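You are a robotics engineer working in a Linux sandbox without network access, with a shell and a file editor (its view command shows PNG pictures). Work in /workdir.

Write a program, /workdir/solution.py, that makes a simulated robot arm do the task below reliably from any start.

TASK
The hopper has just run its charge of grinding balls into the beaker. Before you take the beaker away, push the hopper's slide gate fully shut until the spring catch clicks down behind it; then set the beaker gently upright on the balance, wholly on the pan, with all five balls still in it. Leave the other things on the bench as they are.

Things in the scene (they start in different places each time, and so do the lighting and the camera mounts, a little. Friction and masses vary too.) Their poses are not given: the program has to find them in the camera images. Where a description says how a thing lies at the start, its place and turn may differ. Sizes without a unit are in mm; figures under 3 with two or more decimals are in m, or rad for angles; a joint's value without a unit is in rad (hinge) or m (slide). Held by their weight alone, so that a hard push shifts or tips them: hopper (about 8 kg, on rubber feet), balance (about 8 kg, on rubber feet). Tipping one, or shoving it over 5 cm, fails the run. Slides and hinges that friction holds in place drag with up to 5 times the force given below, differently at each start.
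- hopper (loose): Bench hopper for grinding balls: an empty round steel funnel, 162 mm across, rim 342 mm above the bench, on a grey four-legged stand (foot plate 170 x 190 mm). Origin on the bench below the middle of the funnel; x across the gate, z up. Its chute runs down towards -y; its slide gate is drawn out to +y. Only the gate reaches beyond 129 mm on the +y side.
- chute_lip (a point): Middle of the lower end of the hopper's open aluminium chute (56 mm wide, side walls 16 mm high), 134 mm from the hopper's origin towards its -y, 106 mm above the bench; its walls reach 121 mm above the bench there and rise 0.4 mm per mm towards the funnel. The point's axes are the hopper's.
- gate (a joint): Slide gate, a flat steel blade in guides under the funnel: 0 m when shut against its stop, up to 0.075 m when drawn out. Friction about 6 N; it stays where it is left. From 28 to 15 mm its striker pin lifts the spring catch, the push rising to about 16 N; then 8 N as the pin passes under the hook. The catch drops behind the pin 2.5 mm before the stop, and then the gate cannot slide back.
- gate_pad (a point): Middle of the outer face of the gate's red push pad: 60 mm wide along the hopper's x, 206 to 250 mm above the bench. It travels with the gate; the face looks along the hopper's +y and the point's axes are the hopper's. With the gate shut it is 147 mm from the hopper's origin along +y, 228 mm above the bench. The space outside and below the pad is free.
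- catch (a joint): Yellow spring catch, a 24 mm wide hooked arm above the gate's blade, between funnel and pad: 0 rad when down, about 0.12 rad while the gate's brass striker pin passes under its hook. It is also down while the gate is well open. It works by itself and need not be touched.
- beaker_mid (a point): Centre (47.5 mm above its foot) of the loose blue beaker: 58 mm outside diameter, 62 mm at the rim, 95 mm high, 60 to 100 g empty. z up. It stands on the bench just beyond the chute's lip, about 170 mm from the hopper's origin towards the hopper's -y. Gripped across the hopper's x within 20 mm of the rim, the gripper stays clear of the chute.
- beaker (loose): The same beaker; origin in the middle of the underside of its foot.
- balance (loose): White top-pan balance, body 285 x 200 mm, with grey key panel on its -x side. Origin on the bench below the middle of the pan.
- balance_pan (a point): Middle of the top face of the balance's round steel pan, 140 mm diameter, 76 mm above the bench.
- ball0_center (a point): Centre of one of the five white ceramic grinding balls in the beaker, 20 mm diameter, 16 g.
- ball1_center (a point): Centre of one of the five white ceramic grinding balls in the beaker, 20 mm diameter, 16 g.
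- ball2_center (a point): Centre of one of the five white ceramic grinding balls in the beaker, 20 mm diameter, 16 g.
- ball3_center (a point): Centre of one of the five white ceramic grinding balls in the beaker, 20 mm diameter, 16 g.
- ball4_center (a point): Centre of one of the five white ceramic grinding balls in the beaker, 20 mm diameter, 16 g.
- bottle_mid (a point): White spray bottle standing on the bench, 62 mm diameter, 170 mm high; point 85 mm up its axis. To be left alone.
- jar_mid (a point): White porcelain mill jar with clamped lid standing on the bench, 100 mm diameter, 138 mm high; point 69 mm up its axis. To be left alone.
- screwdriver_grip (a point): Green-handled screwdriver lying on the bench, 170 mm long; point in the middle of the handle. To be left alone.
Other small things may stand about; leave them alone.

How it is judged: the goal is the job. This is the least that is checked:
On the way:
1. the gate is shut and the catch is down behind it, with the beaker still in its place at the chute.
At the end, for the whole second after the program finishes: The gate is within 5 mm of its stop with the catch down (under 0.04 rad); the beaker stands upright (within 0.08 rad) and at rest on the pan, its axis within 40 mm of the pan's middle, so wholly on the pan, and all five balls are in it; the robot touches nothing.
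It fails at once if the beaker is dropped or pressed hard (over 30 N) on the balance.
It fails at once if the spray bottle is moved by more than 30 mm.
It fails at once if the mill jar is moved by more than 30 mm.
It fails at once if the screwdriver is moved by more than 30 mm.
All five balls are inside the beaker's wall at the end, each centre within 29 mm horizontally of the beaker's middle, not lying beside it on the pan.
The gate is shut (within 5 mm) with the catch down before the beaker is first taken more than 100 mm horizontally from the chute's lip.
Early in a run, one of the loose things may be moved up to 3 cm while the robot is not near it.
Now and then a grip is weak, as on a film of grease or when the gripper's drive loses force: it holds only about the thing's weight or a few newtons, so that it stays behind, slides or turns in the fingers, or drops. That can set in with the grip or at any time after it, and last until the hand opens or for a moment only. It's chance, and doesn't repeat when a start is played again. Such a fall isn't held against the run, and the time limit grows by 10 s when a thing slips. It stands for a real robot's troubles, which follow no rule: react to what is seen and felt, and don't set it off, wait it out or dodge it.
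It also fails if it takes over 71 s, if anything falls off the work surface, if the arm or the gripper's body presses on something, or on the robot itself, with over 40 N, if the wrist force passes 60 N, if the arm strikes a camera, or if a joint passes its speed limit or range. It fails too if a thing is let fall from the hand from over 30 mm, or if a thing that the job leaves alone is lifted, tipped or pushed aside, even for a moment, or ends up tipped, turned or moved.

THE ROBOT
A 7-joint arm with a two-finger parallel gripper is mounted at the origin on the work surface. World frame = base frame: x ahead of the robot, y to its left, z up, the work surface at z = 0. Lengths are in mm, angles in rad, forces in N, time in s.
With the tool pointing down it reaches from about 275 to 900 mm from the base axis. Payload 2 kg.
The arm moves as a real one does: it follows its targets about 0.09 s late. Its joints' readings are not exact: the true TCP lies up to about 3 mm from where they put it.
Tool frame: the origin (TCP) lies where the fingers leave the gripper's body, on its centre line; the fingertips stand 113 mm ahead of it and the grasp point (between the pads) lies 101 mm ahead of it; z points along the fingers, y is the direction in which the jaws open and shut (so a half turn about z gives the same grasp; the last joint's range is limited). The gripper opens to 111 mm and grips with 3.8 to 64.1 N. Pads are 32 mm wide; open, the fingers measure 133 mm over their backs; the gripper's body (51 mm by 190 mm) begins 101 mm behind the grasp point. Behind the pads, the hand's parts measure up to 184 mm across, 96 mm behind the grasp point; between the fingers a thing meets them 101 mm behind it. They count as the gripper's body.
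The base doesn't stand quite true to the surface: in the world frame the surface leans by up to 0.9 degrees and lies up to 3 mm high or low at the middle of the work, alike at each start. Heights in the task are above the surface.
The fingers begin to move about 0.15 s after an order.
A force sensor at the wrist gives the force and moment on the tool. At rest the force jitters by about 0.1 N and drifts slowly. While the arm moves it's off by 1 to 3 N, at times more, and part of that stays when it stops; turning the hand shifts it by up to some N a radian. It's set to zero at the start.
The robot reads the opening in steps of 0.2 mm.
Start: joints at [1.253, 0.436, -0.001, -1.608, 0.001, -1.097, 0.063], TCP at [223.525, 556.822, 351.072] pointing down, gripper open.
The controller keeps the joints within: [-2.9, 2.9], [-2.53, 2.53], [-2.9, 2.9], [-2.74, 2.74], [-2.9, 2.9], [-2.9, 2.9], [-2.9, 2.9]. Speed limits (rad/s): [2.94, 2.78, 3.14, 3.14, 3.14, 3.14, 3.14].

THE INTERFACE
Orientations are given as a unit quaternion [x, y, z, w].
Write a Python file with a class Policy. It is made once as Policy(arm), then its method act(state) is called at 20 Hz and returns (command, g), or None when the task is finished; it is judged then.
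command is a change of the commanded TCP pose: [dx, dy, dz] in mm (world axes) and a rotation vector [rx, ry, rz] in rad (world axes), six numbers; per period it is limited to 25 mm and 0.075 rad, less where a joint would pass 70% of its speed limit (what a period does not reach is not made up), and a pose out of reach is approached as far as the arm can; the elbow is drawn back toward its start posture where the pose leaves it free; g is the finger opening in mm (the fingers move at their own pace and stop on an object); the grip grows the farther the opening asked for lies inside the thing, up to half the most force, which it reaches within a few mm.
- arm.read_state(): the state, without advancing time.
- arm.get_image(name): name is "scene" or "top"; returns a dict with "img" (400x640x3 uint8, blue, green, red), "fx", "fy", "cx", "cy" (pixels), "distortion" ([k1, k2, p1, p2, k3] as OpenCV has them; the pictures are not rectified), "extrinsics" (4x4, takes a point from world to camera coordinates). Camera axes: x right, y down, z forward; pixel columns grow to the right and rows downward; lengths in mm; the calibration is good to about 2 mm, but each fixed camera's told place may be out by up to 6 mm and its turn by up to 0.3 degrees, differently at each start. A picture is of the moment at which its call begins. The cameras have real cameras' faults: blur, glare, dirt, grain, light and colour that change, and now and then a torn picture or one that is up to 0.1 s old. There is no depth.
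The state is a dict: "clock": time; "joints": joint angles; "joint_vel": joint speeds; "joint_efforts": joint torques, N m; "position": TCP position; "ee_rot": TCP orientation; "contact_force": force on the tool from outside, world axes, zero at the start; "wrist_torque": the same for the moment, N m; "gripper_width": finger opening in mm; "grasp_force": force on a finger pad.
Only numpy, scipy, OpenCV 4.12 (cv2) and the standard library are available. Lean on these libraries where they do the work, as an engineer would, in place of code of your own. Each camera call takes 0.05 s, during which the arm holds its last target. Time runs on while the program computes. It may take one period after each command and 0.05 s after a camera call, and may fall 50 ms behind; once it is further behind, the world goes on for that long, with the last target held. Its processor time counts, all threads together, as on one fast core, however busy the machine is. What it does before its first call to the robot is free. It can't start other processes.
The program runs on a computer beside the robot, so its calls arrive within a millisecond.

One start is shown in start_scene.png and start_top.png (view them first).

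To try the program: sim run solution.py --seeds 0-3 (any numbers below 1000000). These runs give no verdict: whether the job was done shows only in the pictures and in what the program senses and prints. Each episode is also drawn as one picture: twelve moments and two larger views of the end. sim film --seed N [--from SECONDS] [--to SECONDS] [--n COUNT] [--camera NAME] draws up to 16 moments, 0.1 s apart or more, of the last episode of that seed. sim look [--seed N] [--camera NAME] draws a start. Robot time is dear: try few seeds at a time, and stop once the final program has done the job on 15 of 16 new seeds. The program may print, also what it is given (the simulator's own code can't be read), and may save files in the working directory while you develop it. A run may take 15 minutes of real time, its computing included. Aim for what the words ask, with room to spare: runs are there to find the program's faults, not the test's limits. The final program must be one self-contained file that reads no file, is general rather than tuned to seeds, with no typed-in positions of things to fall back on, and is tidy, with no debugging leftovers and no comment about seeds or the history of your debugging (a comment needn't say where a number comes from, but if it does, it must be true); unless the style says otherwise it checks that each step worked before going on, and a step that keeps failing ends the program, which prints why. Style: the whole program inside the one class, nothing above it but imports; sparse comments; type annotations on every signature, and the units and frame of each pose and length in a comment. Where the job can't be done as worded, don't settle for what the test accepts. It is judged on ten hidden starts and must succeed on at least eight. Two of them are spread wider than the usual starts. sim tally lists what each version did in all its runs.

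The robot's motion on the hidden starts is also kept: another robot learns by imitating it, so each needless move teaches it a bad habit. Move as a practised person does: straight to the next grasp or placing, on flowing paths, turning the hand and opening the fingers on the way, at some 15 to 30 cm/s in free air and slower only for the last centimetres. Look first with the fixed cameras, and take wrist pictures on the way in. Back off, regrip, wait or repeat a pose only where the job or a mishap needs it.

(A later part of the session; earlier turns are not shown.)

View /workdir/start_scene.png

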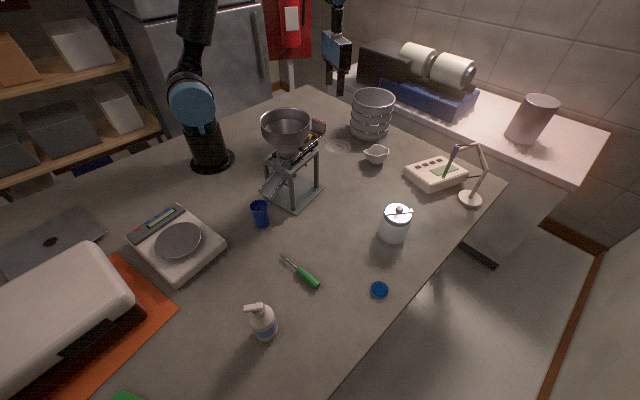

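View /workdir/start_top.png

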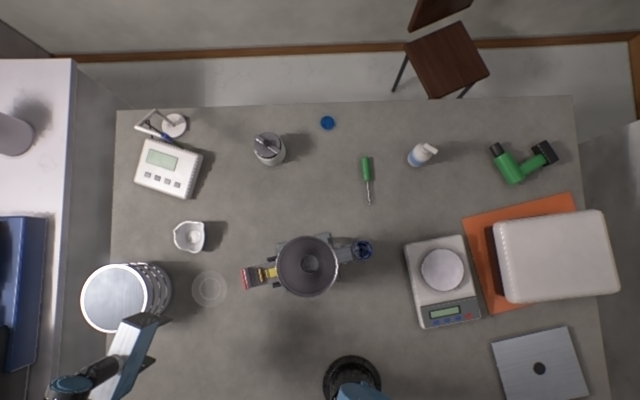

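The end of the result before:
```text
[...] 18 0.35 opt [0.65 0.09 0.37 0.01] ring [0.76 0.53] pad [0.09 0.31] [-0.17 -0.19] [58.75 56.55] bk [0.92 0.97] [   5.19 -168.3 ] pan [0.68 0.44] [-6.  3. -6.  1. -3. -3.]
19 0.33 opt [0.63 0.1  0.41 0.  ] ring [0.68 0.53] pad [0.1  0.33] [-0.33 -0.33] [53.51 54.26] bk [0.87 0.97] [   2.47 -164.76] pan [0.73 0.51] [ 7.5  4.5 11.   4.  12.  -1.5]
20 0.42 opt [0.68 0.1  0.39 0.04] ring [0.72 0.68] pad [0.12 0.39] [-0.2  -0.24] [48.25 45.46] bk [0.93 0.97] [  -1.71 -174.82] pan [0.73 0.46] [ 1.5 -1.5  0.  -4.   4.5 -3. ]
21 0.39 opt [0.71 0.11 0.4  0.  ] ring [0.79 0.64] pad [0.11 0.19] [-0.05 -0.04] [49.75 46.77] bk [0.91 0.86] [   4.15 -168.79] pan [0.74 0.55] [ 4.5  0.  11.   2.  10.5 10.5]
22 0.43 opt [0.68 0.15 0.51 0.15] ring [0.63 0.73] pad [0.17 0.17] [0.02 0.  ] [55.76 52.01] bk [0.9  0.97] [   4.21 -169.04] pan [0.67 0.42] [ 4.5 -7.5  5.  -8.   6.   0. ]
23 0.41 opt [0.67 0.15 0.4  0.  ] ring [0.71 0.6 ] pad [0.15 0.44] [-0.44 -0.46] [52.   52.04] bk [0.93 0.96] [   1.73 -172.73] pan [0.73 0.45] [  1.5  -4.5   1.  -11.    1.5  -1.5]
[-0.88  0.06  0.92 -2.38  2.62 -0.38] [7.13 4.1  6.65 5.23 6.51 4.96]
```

```bash
cd /workdir; mkdir -p logs; cat > wrap.txt <<'E'

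import pickle, time
_P = Policy
class _Arm:
    def __init__(s, arm, log): s.arm=arm; s.log=log
    def read_state(s): return s.arm.read_state()
    def get_image(s, n):
        r=s.arm.get_image(n); s.log['img'].append((s.log['st'][-1]['clock'],n,r)); return r
class Policy(_P):
    def __init__(s, arm):
        s.log={'st':[],'img':[],'cmd':[]}
        super().__init__(_Arm(arm,s.log))
    def act(s, st):
        s.log['st'].append(st)
        r=super().act(st)
        g=s.script; names=[]
        while g is not None and hasattr(g,'gi_code'): names.append(g.gi_code.co_name); g=g.gi_yieldfrom
        s.log['cmd'].append((s.target.copy(),s.yaw,s.width,s._tip(),s.hopper.copy(),s.hopper_yaw,'/'.join(names[1:])))
        if r is None:
            f='/workdir/logs/g_%d.pkl'%time.time_ns(); pickle.dump(s.log,open(f,'wb')); print(f)
        return r
E
cat > dev.sh <<'E'
#!/bin/bash
cat solution.py wrap.txt $2 > dev.py
sim run dev.py --seeds $1 > last.txt; grep -v logs/g_ last.txt
awk '/^seed/{s=$2; sub(":","",s)} /logs\/g_/{print $1, "logs/s" s ".pkl"}' last.txt | while read a b; do mv $a $b; done
E
chmod +x dev.sh
cat > tr.py <<'E'
import pickle,sys,numpy as np
np.set_printoptions(precision=1,suppress=True,linewidth=200,floatmode='fixed')
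L=pickle.load(open(f'logs/s{sys.argv[1]}.pkl','rb'));a,b=map(float,sys.argv[2:4]);k=int(sys.argv[4]) if len(sys.argv)>4 else 1
for st,c in list(zip(L['st'],L['cmd']))[::k]:
    if a<=st['clock']<=b:
        y=c[5];R=np.array([[np.cos(y),np.sin(y),0],[-np.sin(y),np.cos(y),0],[0,0,1]])
        print('%.2f'%st['clock'],R@(c[0]-c[4]),R@(c[3]-c[4]),'F',R@st['contact_force'],'M',R@st['wrist_torque']*10,'w%.1f g%.1f'%(st['gripper_width'],st['grasp_force']),c[6][-22:])
E
time ./dev.sh 0-1; python3 tr.py 0 0 30 2
```

```text
seed 0: ran (17.47 s, 0.28 s of it while the program computed)
  peaks (forces smoothed over 0.04 s; joint_speed as a share of its limit): {'wrist_N': 27.43, 'joint_speed': 0.23}
  printed:
    [[500.5, 225.0, 0.74, 0.06, -0.33, 50.5], [491.5, 234.0, 0.58, 0.22, -0.34, 46.01]] [[450.67, 62.82, 0.0, 0.9], [435.67, 66.82, 0.0, 0.96]] [ 523.9 -224.7   76. ]
    after [[501.4, 224.1, 0.7, 0.03, -0.27, 0.53], [492.4, 233.1, 0.56, 0.21, -0.35, -4.98]] [[449.67, 63.42, 0.0, 0.92], [436.67, 66.42, 0.0, 0.95]]
    end [[528.9, -210.7, 76.0, 0.7], [513.9, -223.7, 76.0, 0.83]] [ 523.9 -224.7   76. ]
seed 1: ran (16.6 s, 0.25 s of it while the program computed)
  peaks (forces smoothed over 0.04 s; joint_speed as a share of its limit): {'wrist_N': 27.84, 'joint_speed': 0.26}
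  printed:
    [[512.5, 243.0, 0.63, 0.16, -0.01, 43.76], [523.0, 232.5, 0.62, 0.31, -0.0, 40.0]] [[510.7, 75.8, 0.0, 0.86], [518.7, 65.8, 0.0, 0.97]] [ 644.8 -211.5   76. ]
    after [[512.2, 243.3, 0.63, 0.13, -0.03, 0.3], [522.7, 232.8, 0.66, 0.2, -0.01, -2.74]] [[510.9, 75.8, 0.0, 0.86], [518.9, 65.8, 0.0, 0.97]]
    end [[643.8, -199.5, 76.0, 0.79], [646.8, -217.5, 76.0, 0.68]] [ 644.8 -211.5   76. ]
seed 0 drawn, picture: /workdir/pics/film_26_0.png
seed 1 drawn, picture: /workdir/pics/film_26_1.png
2 run
0.00 [-363.8  221.4  237.7] [-365.3  221.1  237.8] F [0.0 0.0 0.0] M [-0.0 -0.0 -0.0] w111.2 g0.0 _travel
0.68 [-357.9  222.6  237.3] [-365.0  221.2  237.8] F [-0.8 -0.2 -0.0] M [-0.1  0.4 -0.0] w111.2 g0.0 _travel
0.78 [-344.8  225.1  236.4] [-361.4  222.4  238.5] F [-1.8 -0.3  0.6] M [-0.2  0.9  0.1] w104.9 g0.0 _travel
0.88 [-325.2  228.9  235.1] [-350.8  225.2  238.5] F [-1.2 -0.4 -0.3] M [-0.2  1.0 -0.0] w79.7 g0.0 _travel
0.97 [-299.6  233.6  233.3] [-332.3  228.7  236.9] F [-1.9 -0.9 -0.4] M [-0.2  0.9 -0.0] w51.1 g0.0 _travel
1.07 [-272.7  238.3  231.5] [-307.6  233.1  234.9] F [-1.0  1.1  0.2] M [-0.1  0.5 -0.0] w22.4 g0.0 _travel
1.18 [-245.8  242.8  229.7] [-279.6  237.7  232.8] F [ 0.1 -0.5  0.1] M [-0.0  0.0 -0.1] w3.1 g0.0 _travel
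1.27 [-218.9  247.0  227.8] [-251.3  241.7  230.8] F [-0.7 -0.3 -0.1] M [-0.1 -0.1 -0.1] w0.4 g0.0 _travel
1.38 [-191.9  250.8  226.0] [-224.0  245.7  228.9] F [-0.7  1.3 -1.1] M [ 0.0  0.1 -0.0] w0.4 g0.0 _travel
1.48 [-164.8  254.2  224.2] [-197.2  249.6  227.1] F [-0.1  0.4  0.4] M [0.1 0.2 0.0] w0.4 g0.0 _travel
1.57 [-137.7  257.0  222.3] [-170.1  253.1  225.3] F [-0.9  0.2 -0.2] M [ 0.0  0.1 -0.0] w0.4 g0.0 _travel
1.68 [-110.5  259.1  220.5] [-143.0  255.9  223.4] F [-0.2 -0.5 -0.1] M [ 0.2  0.1 -0.0] w0.4 g0.0 _travel
1.77 [-83.3 260.1 218.6] [-115.9  258.2  221.5] F [-1.0  1.0 -0.6] M [ 0.1  0.1 -0.1] w0.4 g0.0 _travel
1.88 [-56.0 259.5 216.8] [-88.6 259.4 219.6] F [0.2 0.1 0.1] M [0.2 0.1 0.0] w0.4 g0.0 _travel
1.98 [-30.9 256.2 215.1] [-61.4 259.3 217.6] F [ 0.0 -0.5  0.0] M [ 0.3  0.0 -0.0] w0.4 g0.0 _travel
2.08 [-13.0 250.1 213.9] [-35.1 256.7 215.3] F [ 0.5  0.4 -0.3] M [ 0.5 -0.5 -0.1] w0.4 g0.0 _travel
2.17 [ -3.1 241.8 213.2] [-14.0 250.7 212.8] F [ 0.1  0.1 -0.1] M [ 0.3 -1.1  0.0] w0.4 g0.0 _travel
2.27 [ -0.1 233.8 213.0] [ -2.3 242.5 211.7] F [1.4 0.5 0.1] M [-0.1 -1.0  0.0] w0.4 g0.0 _travel
2.38 [  0.0 230.0 213.0] [  0.9 235.1 211.7] F [ 0.0 -0.6 -0.5] M [-0.3 -0.4  0.0] w0.4 g0.0 
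2.48 [  0.0 227.0 213.0] [ -0.6 230.9 213.8] F [-0.6 -0.1 -0.0] M [-0.2  0.3 -0.1] w0.4 g0.0 
2.58 [  0.0 224.0 213.0] [ -1.5 229.4 215.1] F [-0.2  0.1  0.3] M [0.0 0.1 0.0] w0.4 g0.0 
2.67 [  0.0 221.0 213.0] [ -1.7 226.6 214.1] F [-0.1  0.4 -0.3] M [0.1 0.1 0.0] w0.4 g0.0 
2.77 [  0.0 218.0 213.0] [ -1.2 222.9 213.1] F [ 0.1  0.5 -0.8] M [-0.0  0.1  0.0] w0.4 g0.0 
2.88 [  0.0 215.0 213.0] [ -0.5 219.5 213.0] F [ 0.1 -0.1 -0.2] M [0.0 0.0 0.1] w0.4 g0.0 
2.98 [  0.0 212.0 213.0] [ -0.1 216.3 213.2] F [0.1 0.1 0.0] M [-0.0 -0.0 -0.0] w0.4 g0.0 
3.08 [  0.0 209.0 213.0] [  0.0 213.2 213.4] F [-0.1  0.6  0.2] M [ 0.1 -0.0  0.1] w0.4 g0.0 
3.17 [  0.0 206.0 213.0] [  0.1 210.7 213.4] F [-0.3  4.6  0.4] M [9.4 0.6 0.3] w0.4 g2.3 
3.27 [  0.0 203.0 213.0] [  0.1 210.6 213.7] F [-0.1 10.3 -2.6] M [20.9  0.3  0.4] w0.4 g5.1 
3.38 [  0.0 200.0 213.0] [  0.1 209.7 213.9] F [ 0.8 12.1 -4.2] M [25.4 -1.9  0.6] w0.4 g6.1 
3.48 [  0.0 197.0 213.0] [  0.0 207.1 213.9] F [ 1.6 12.5 -3.8] M [25.2 -3.4  0.6] w0.4 g6.1 
3.58 [  0.0 194.0 213.0] [  0.0 204.2 213.9] F [ 2.0 12.2 -3.9] M [25.2 -3.9  0.6] w0.4 g6.1 
3.67 [  0.0 191.0 213.0] [  0.0 201.2 213.9] F [ 1.5 12.0 -3.8] M [25.2 -3.5  0.6] w0.4 g6.1 
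3.77 [  0.0 188.0 213.0] [  0.0 198.2 213.9] F [ 1.8 12.1 -3.5] M [25.1 -3.5  0.5] w0.4 g6.1 
3.88 [  0.0 185.0 213.0] [  0.0 195.2 213.9] F [ 1.9 12.6 -3.6] M [25.1 -3.4  0.6] w0.4 g6.1 
3.98 [  0.0 182.0 213.0] [  0.0 192.2 213.9] F [ 1.5 12.2 -3.7] M [25.1 -3.5  0.6] w0.4 g6.1 
4.08 [  0.0 179.0 213.0] [  0.0 189.2 213.9] F [ 1.9 12.3 -3.4] M [25.4 -3.4  0.7] w0.4 g6.1 
4.17 [  0.0 176.0 213.0] [  0.0 187.2 214.0] F [ 1.9 15.0 -4.7] M [31.2 -3.6  0.6] w0.4 g7.4 
4.28 [  0.0 173.0 213.0] [ -0.0 184.9 214.0] F [ 2.5 15.5 -4.7] M [31.9 -4.4  0.7] w0.4 g7.7 
4.38 [  0.0 170.0 213.0] [  0.0 182.1 214.0] F [ 1.7 16.3 -5.3] M [33.1 -4.1  0.6] w0.4 g8.0 
4.47 [  0.0 167.0 213.0] [  0.0 179.5 214.1] F [ 2.3 17.3 -5.8] M [34.7 -4.3  0.6] w0.4 g8.3 
4.58 [  0.0 164.0 213.0] [  0.0 176.9 214.1] F [ 2.4 17.5 -6.1] M [35.5 -4.7  0.7] w0.4 g8.5 
4.67 [  0.0 162.0 213.0] [ -0.0 172.6 214.0] F [ 2.8 12.2 -4.4] M [26.2 -5.6  0.7] w0.4 g6.3 
4.78 [  0.0 161.0 213.0] [  0.0 169.3 214.0] F [ 1.6 13.4 -6.2] M [28.6 -3.5  0.5] w0.4 g6.9 
4.88 [  0.0 160.0 213.0] [  0.0 168.0 214.0] F [ 2.0 12.8 -5.0] M [26.9 -4.2  0.5] w0.4 g6.4 
4.97 [  0.0 159.0 213.0] [  0.0 166.9 213.9] F [ 2.0 11.9 -3.8] M [24.6 -4.0  0.5] w0.4 g5.9 
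5.08 [  0.0 158.0 213.0] [  0.0 165.2 213.9] F [ 1.9  9.6 -3.2] M [20.0 -3.7  0.5] w0.4 g4.8 
5.17 [  0.0 157.0 213.0] [  0.0 163.0 213.8] F [ 1.1  5.2 -1.0] M [12.6 -2.4  0.4] w0.4 g3.3 
5.28 [  0.0 156.0 213.0] [  0.1 162.8 214.0] F [ 0.2 11.8 -3.7] M [24.6 -0.4  0.4] w0.4 g5.9 
5.38 [  0.0 155.0 213.0] [  0.1 162.3 213.9] F [ 0.5 12.3 -3.4] M [25.1 -1.3  0.4] w0.4 g6.0 
5.47 [  0.0 154.0 213.0] [  0.1 161.4 214.0] F [ 0.7 12.1 -3.3] M [24.9 -1.5  0.5] w0.4 g6.0 
5.58 [  0.0 153.0 213.0] [  0.1 160.4 214.0] F [ 0.8 12.2 -3.3] M [24.9 -1.7  0.5] w0.4 g6.0 
5.67 [  0.0 152.0 213.0] [  0.1 160.2 214.0] F [ 0.8 14.5 -4.1] M [29.7 -1.4  0.5] w0.4 g7.1 
5.78 [  0.0 151.0 213.0] [  0.1 160.2 214.1] F [ 0.8 16.5 -4.8] M [34.2 -1.3  0.5] w0.4 g8.2 
5.88 [  0.0 150.0 213.0] [  0.1 160.1 214.2] F [ 0.9 18.6 -5.5] M [38.4 -1.6  0.6] w0.4 g9.2 
5.97 [  0.0 149.0 213.0] [  0.1 160.1 214.3] F [ 0.9 20.5 -5.9] M [42.1 -1.4  0.7] w0.4 g10.2 
6.08 [  0.0 148.0 213.0] [  0.1 159.8 214.5] F [ 0.5 21.8 -4.7] M [44.3 -0.8  0.7] w0.4 g10.7 
6.17 [  0.0 147.0 213.0] [  0.1 159.5 214.8] F [ 0.3 22.6 -3.4] M [46.1 -0.6  0.6] w0.4 g11.2 
6.28 [  0.0 146.0 213.0] [  0.1 159.1 215.1] F [ 0.1 23.5 -2.5] M [48.0 -0.1  0.7] w0.4 g11.7 
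6.38 [  0.0 145.0 213.0] [  0.2 158.8 215.4] F [ 0.2 24.6 -1.4] M [49.7  0.3  0.6] w0.4 g12.2 
6.47 [  0.0 144.0 213.0] [  0.2 158.5 215.7] F [-0.3 25.6  0.0] M [51.7  0.7  0.5] w0.4 g12.7 
6.58 [  0.0 143.0 213.0] [  0.2 158.2 216.1] F [-0.4 26.4  1.0] M [53.7  1.0  0.6] w0.4 g13.2 
6.67 [  0.0 143.7 213.0] [  0.2 157.9 216.4] F [-0.4 27.5  2.3] M [55.5  1.5  0.6] w0.4 g13.7 _travel
6.78 [  0.0 149.4 213.0] [  0.2 157.7 216.6] F [-0.7 25.8 -0.5] M [52.3  1.9  0.7] w0.4 g12.9 _travel
6.88 [  0.0 153.7 213.0] [  0.2 157.7 216.6] F [-0.0 18.2 -5.9] M [37.9  0.8  0.7] w0.4 g9.2 _travel
6.97 [  0.0 154.5 215.2] [  0.1 159.5 214.8] F [  0.8  15.8 -11.0] M [33.2 -1.4  0.8] w0.4 g7.7 _travel
7.17 [  0.0 154.4 223.1] [  0.0 160.0 214.2] F [  1.2  13.8 -11.6] M [29.3 -2.7  0.8] w0.4 g6.8 _travel
7.28 [  0.0 153.5 238.5] [ -1.4 159.5 218.1] F [ -3.2  15.3 -13.0] M [34.1  7.1  0.6] w6.6 g7.7 _travel
7.38 [  0.0 150.9 260.5] [ -4.1 159.5 230.0] F [ -4.9  15.8 -13.7] M [35.8 13.3  1.9] w31.9 g7.6 _travel
7.47 [  0.1 144.6 287.3] [ -5.2 158.0 249.9] F [ -6.0  14.1 -11.4] M [31.7 14.6  3.6] w60.4 g6.1 _travel
7.58 [  0.2 134.1 313.0] [ -2.2 147.1 277.2] F [ 0.3  0.8 -1.5] M [ 0.1  0.1 -0.1] w85.9 g0.0 _travel
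7.67 [  0.4 118.8 336.2] [ -0.1 137.8 305.0] F [-1.0  0.2  0.0] M [ 0.5 -0.3  0.1] w91.3 g0.0 _travel
7.78 [  0.7  98.7 355.3] [  0.0 124.2 329.4] F [-0.5  0.9  0.4] M [ 0.8  0.1 -0.1] w91.9 g0.0 _travel
7.88 [  1.0  74.8 369.4] [  0.6 106.0 350.3] F [-0.2  1.9  1.5] M [ 0.7 -0.0 -0.0] w91.9 g0.0 _travel
7.97 [  1.3  48.5 378.5] [  1.2  83.2 366.2] F [-0.8  0.1  0.3] M [0.3 0.0 0.1] w91.9 g0.0 _travel
8.07 [  1.6  21.2 383.4] [  1.6  57.1 377.0] F [-0.7  1.3  0.3] M [0.2 0.2 0.0] w91.9 g0.0 _travel
8.18 [  1.9  -6.6 385.0] [  1.8  29.5 383.2] F [-1.4  0.7  0.7] M [ 0.0  0.0 -0.0] w91.9 g0.0 _travel
8.28 [  2.3 -34.4 384.4] [  1.9   1.3 385.7] F [0.3 0.3 0.3] M [0.1 0.1 0.0] w91.9 g0.0 _travel
8.38 [  2.6 -62.1 382.0] [  2.2 -26.6 385.6] F [-0.1 -1.3  0.4] M [0.0 0.1 0.1] w91.9 g0.0 _travel
8.47 [  2.9 -89.5 377.3] [  2.5 -54.4 383.7] F [-1.1 -0.7  0.9] M [ 0.0  0.1 -0.0] w91.9 g0.0 _travel
8.57 [   3.3 -116.1  369.2] [  2.8 -81.8 379.8] F [ 0.3 -0.2 -0.8] M [-0.0 -0.1 -0.0] w91.9 g0.0 _travel
8.68 [   3.6 -140.1  356.4] [   3.3 -108.6  372.8] F [ 0.5 -0.7 -0.3] M [-0.1  0.1 -0.1] w91.9 g0.0 _travel
8.78 [   3.8 -157.0  340.3] [   3.7 -133.7  361.7] F [ 1.9 -0.0  0.5] M [-0.6  0.1 -0.1] w91.9 g0.0 _travel
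8.88 [   3.9 -167.6  321.1] [   4.0 -153.5  346.7] F [-0.5 -1.1 -0.5] M [-0.9  0.1 -0.1] w91.9 g0.0 _travel
8.97 [   3.9 -172.1  297.8] [   4.2 -165.9  328.9] F [-0.0 -1.7  1.7] M [-0.7  0.0 -0.0] w91.9 g0.0 _travel
9.07 [   3.9 -172.2  270.4] [   4.5 -171.9  307.4] F [-0.2 -1.4  1.4] M [-0.7  0.1 -0.0] w91.9 g0.0 _travel
9.18 [   3.9 -172.2  242.5] [   4.6 -172.7  281.1] F [-0.0 -0.4  0.1] M [-0.1  0.2 -0.0] w91.9 g0.0 _travel
9.28 [   3.9 -172.2  214.7] [   4.5 -172.8  252.6] F [ 0.2 -0.1  0.5] M [-0.1  0.1 -0.0] w91.9 g0.0 _travel
9.38 [   3.9 -172.2  186.9] [   4.4 -172.8  224.4] F [-0.3 -0.2  0.5] M [-0.2  0.0 -0.1] w91.9 g0.0 _travel
9.47 [   3.9 -172.2  159.1] [   4.5 -172.7  196.6] F [-0.0 -0.6  1.0] M [ 0.0  0.0 -0.0] w91.9 g0.0 _travel
9.57 [   3.9 -172.2  131.3] [   4.6 -172.6  168.8] F [ 0.8  0.1 -0.3] M [0.1 0.2 0.0] w91.9 g0.0 _travel
9.68 [   3.9 -172.2  107.4] [   4.7 -172.5  141.1] F [ 1.2 -0.3  1.2] M [-0.0  0.2  0.0] w91.9 g0.0 _travel
9.78 [   3.9 -172.2   90.3] [   4.3 -172.9  115.1] F [-0.1  0.5 -0.8] M [-0.1  0.2 -0.0] w91.9 g0.0 _travel
9.88 [   3.9 -172.2   78.8] [   3.7 -173.4   95.0] F [-0.7  0.1 -0.6] M [-0.0  0.1  0.1] w91.9 g0.0 _travel
9.97 [   3.9 -172.2   71.1] [   3.7 -173.5   81.9] F [-1.4  0.1 -0.7] M [-0.1 -0.0 -0.0] w91.9 g0.0 _travel
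10.07 [   3.9 -172.2   66.3] [   4.2 -172.9   73.7] F [-0.3  0.6 -0.4] M [0.1 0.0 0.1] w91.9 g0.0 _travel
10.18 [   3.9 -172.2   64.0] [   4.4 -172.2   68.5] F [-0.3  0.5 -0.2] M [ 0.1 -0.1 -0.1] w91.9 g0.0 _travel
10.38 [   3.9 -172.2   64.0] [   4.3 -171.8   64.9] F [-0.1 -0.0  0.0] M [-0.1  0.1 -0.1] w91.9 g0.0 _hold
10.47 [   3.9 -172.2   64.0] [   4.3 -171.7   64.9] F [-0.0 -0.1  0.2] M [-0.1 -0.0  0.0] w91.9 g0.0 _hold
10.57 [   3.9 -172.2   64.0] [   4.3 -171.5   64.8] F [-0.1 -0.0  0.3] M [ 0.1 -0.0 -0.1] w74.1 g0.0 _hold
10.68 [   3.9 -172.2   64.0] [   4.3 -171.5   64.8] F [ 0.2  0.0 -0.2] M [ 0.2 -0.3 -0.0] w59.0 g32.1 _hold
10.78 [   3.9 -172.2   64.0] [   4.3 -171.5   64.7] F [0.4 0.0 1.4] M [ 0.2 -0.6  0.1] w59.0 g32.1 _hold
10.88 [   3.9 -172.2   64.0] [   4.3 -171.5   64.7] F [0.7 0.1 4.6] M [ 0.3 -0.7  0.0] w59.0 g32.1 _hold
10.97 [   3.9 -172.2   64.0] [   4.4 -171.5   64.6] F [0.8 0.1 6.0] M [ 0.6 -0.4  0.2] w59.0 g32.1 _hold
11.07 [   3.9 -172.2   64.0] [   4.4 -171.5   64.6] F [0.6 0.2 6.3] M [ 0.4 -0.6  0.1] w59.0 g32.1 _hold
11.18 [   3.9 -172.2   64.0] [   4.4 -171.5   64.6] F [0.6 0.1 6.5] M [ 0.4 -0.3  0.1] w59.0 g32.1 _hold
11.28 [   3.9 -172.2   64.0] [   4.4 -171.5   64.6] F [0.5 0.1 6.8] M [0.5 0.0 0.0] w59.0 g32.1 _hold
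11.47 [   3.9 -174.7   66.3] [   4.4 -171.5   64.6] F [0.4 0.3 6.9] M [0.8 0.5 0.1] w59.0 g32.1 _travel
11.57 [   3.9 -179.3   75.3] [   4.1 -172.5   64.9] F [ 0.4  0.3 -2.2] M [ 0.1 -0.6  0.1] w59.0 g32.1 _travel
11.68 [   3.9 -182.7   92.0] [   1.6 -177.2   70.0] F [ 0.2 -0.2 -2.3] M [ 0.6 -0.3 -0.0] w59.0 g32.1 _travel
11.78 [   3.9 -184.2  115.7] [   0.9 -183.1   84.5] F [-0.2 -1.3 -2.1] M [-0.5  0.2  0.1] w59.0 g32.1 _travel
11.88 [   3.9 -184.2  142.0] [   2.0 -185.9  107.0] F [-0.6 -1.8 -2.9] M [-0.4 -0.1  0.1] w59.0 g32.1 _travel
11.97 [   3.9 -184.2  161.9] [   2.9 -185.7  134.2] F [ 0.9 -0.6 -1.5] M [-0.2 -0.1  0.1] w59.0 g32.1 _travel
12.07 [   3.9 -184.2  175.1] [   4.0 -184.4  158.1] F [ 0.5  0.7 -0.8] M [ 0.2 -0.1  0.1] w59.0 g32.1 _travel
12.18 [   3.9 -184.2  181.4] [   4.2 -184.0  173.8] F [ 0.4  0.2 -1.0] M [ 0.1  0.0 -0.0] w59.0 g32.1 _travel
12.28 [   6.3 -187.5  183.8] [   4.1 -184.0  181.6] F [-0.4  0.8 -1.0] M [ 0.1  0.1 -0.0] w59.0 g32.1 _travel
12.38 [  13.0 -196.8  185.5] [   5.0 -185.7  183.8] F [-0.7  1.2 -2.0] M [ 1.1  0.7 -0.1] w59.0 g32.1 _travel
12.47 [  23.6 -211.7  186.8] [   9.8 -192.4  185.1] F [-1.6  1.6 -1.1] M [1.3 0.9 0.1] w59.0 g32.1 _travel
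12.57 [  38.3 -232.1  187.6] [  19.9 -206.0  186.5] F [-0.6  2.2 -1.7] M [ 1.0  0.6 -0.0] w59.0 g32.1 _travel
12.68 [  54.3 -254.6  188.0] [  33.7 -225.3  187.6] F [-0.5  0.0 -1.9] M [ 0.6  0.2 -0.1] w59.0 g32.1 _travel
12.78 [  70.4 -277.0  188.1] [  49.9 -248.3  188.1] F [ 0.1  0.4 -2.3] M [ 0.0 -0.1  0.0] w59.0 g32.1 _travel
12.88 [  86.5 -299.4  188.0] [  66.2 -271.7  188.1] F [-0.2  0.2 -1.4] M [-0.1 -0.1 -0.0] w59.0 g32.1 _travel
12.97 [ 102.6 -321.9  187.6] [  82.2 -294.5  187.9] F [ 1.5 -0.3 -0.6] M [-0.1 -0.1 -0.1] w59.0 g32.1 _travel
13.07 [ 118.6 -344.3  186.3] [  98.2 -317.0  187.5] F [ 1.3  1.0 -1.4] M [ 0.5 -0.1  0.1] w59.0 g32.1 _travel
13.18 [ 134.6 -366.6  183.7] [ 114.2 -340.4  186.7] F [ 0.6  0.2 -0.5] M [-0.2 -0.3  0.0] w59.0 g32.1 _travel
13.28 [ 149.8 -387.8  179.3] [ 130.1 -363.2  184.6] F [-0.5  0.7 -2.6] M [-0.1 -0.1  0.0] w59.0 g32.1 _travel
13.38 [ 161.1 -403.6  173.3] [ 145.7 -385.1  180.7] F [ 0.7  0.5 -1.8] M [-0.4 -0.7 -0.0] w59.0 g32.1 _travel
13.47 [ 168.2 -413.5  166.5] [ 158.0 -403.7  174.6] F [ 0.4 -0.6 -0.6] M [-1.1 -1.2  0.0] w59.0 g32.1 _travel
13.57 [ 171.7 -418.4  159.4] [ 165.5 -415.6  167.3] F [ 1.0 -1.0 -2.0] M [-1.2 -0.9  0.0] w59.0 g32.1 _travel
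13.68 [ 172.8 -419.9  153.5] [ 170.0 -420.0  160.3] F [ 1.1 -0.3 -1.5] M [-0.5 -0.7 -0.0] w59.0 g32.1 _travel
13.78 [ 172.8 -419.9  151.4] [ 172.7 -420.1  154.9] F [ 1.0 -0.4 -1.2] M [-0.2 -0.8 -0.0] w59.0 g32.1 
13.88 [ 172.8 -419.9  150.2] [ 172.7 -418.8  151.9] F [ 0.1  0.2 -1.8] M [ 0.2 -0.1  0.0] w59.0 g32.1 
13.97 [ 172.8 -419.9  149.0] [ 172.8 -418.1  150.7] F [ 0.0  0.1 -0.9] M [ 0.1 -0.1 -0.0] w59.0 g32.1 
14.07 [ 172.8 -419.9  147.8] [ 173.0 -418.3  149.7] F [ 0.5  0.3 -1.1] M [ 0.1 -0.2 -0.1] w59.0 g32.1 
14.18 [ 172.8 -419.9  146.6] [ 173.0 -418.8  148.7] F [ 0.3  0.2 -1.3] M [-0.1 -0.2 -0.0] w59.0 g32.1 
14.28 [ 172.8 -419.9  145.4] [ 173.0 -419.2  147.7] F [ 0.6 -0.1 -1.4] M [ 0.0 -0.1  0.1] w59.0 g32.1 
14.38 [ 172.8 -419.9  144.2] [ 173.1 -419.4  146.7] F [ 0.6 -0.2 -1.3] M [-0.0 -0.1 -0.1] w59.0 g32.1 
14.47 [ 172.8 -419.9  143.0] [ 173.1 -419.5  145.5] F [ 0.6  0.0 -1.3] M [-0.0 -0.2 -0.0] w59.0 g32.1 
14.57 [ 172.8 -419.9  141.8] [ 173.0 -419.5  144.1] F [0.5 0.0 0.7] M [-0.4 -0.2 -0.0] w59.0 g32.1 
14.68 [ 172.8 -419.9  141.8] [ 173.2 -420.0  143.7] F [-1.5  0.1 14.5] M [2.4 7.8 0.3] w59.0 g32.1 _hold
14.78 [ 172.8 -419.9  141.8] [ 173.3 -420.1  143.5] F [-4.6  1.3 24.2] M [ 5.2 14.5  0.4] w59.0 g32.1 _hold
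14.88 [ 172.8 -419.9  141.8] [ 173.4 -419.6  142.2] F [ 0.8 -0.2 -0.1] M [ 0.1 -0.4 -0.0] w77.0 g0.0 _hold
14.97 [ 172.8 -419.9  141.8] [ 172.7 -419.4  141.5] F [0.4 0.1 0.0] M [ 0.0 -0.1 -0.2] w90.0 g0.0 _hold
15.07 [ 172.8 -419.9  141.8] [ 172.6 -419.5  141.2] F [0.5 0.0 0.1] M [ 0.1 -0.1 -0.1] w91.7 g0.0 _hold
15.18 [ 172.8 -419.9  141.8] [ 172.6 -419.5  141.5] F [0.4 0.1 0.2] M [ 0.0 -0.2 -0.0] w91.9 g0.0 _hold
15.28 [ 172.8 -419.9  141.8] [ 172.8 -419.5  141.8] F [0.6 0.0 0.1] M [ 0.0 -0.1 -0.1] w91.9 g0.0 _hold
15.38 [ 172.8 -419.9  145.3] [ 172.9 -419.5  142.1] F [ 0.6 -0.0  0.0] M [-0.0 -0.1 -0.0] w91.9 g0.0 _travel
15.47 [ 172.8 -419.9  155.8] [ 172.4 -419.5  143.4] F [ 0.7 -0.1 -0.8] M [-0.0 -0.4 -0.1] w91.9 g0.0 _travel
15.57 [ 172.8 -419.9  173.1] [ 171.1 -419.5  151.0] F [ 0.4 -0.7 -0.9] M [-0.0 -0.2 -0.0] w91.9 g0.0 _travel
15.68 [ 172.8 -419.9  188.7] [ 171.8 -419.6  167.0] F [ 1.8  0.2 -0.8] M [ 0.1 -0.2 -0.0] w91.9 g0.0 _travel
15.78 [ 172.8 -419.9  199.2] [ 173.1 -419.6  185.8] F [1.0 0.6 0.8] M [ 0.1 -0.2  0.1] w91.9 g0.0 _travel
15.88 [ 172.8 -419.9  206.2] [ 173.8 -419.5  199.1] F [1.0 0.2 0.6] M [ 0.0 -0.2  0.0] w91.9 g0.0 _travel
15.97 [ 172.8 -419.9  210.9] [ 173.3 -419.4  206.1] F [0.5 0.4 0.1] M [ 0.2 -0.2  0.1] w91.9 g0.0 _travel
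16.07 [ 172.8 -419.9  211.8] [ 172.8 -419.5  210.0] F [0.8 0.0 0.4] M [ 0.1 -0.1 -0.0] w91.9 g0.0 

real	1m2.302s
user	0m0.079s
sys	0m0.036s
```

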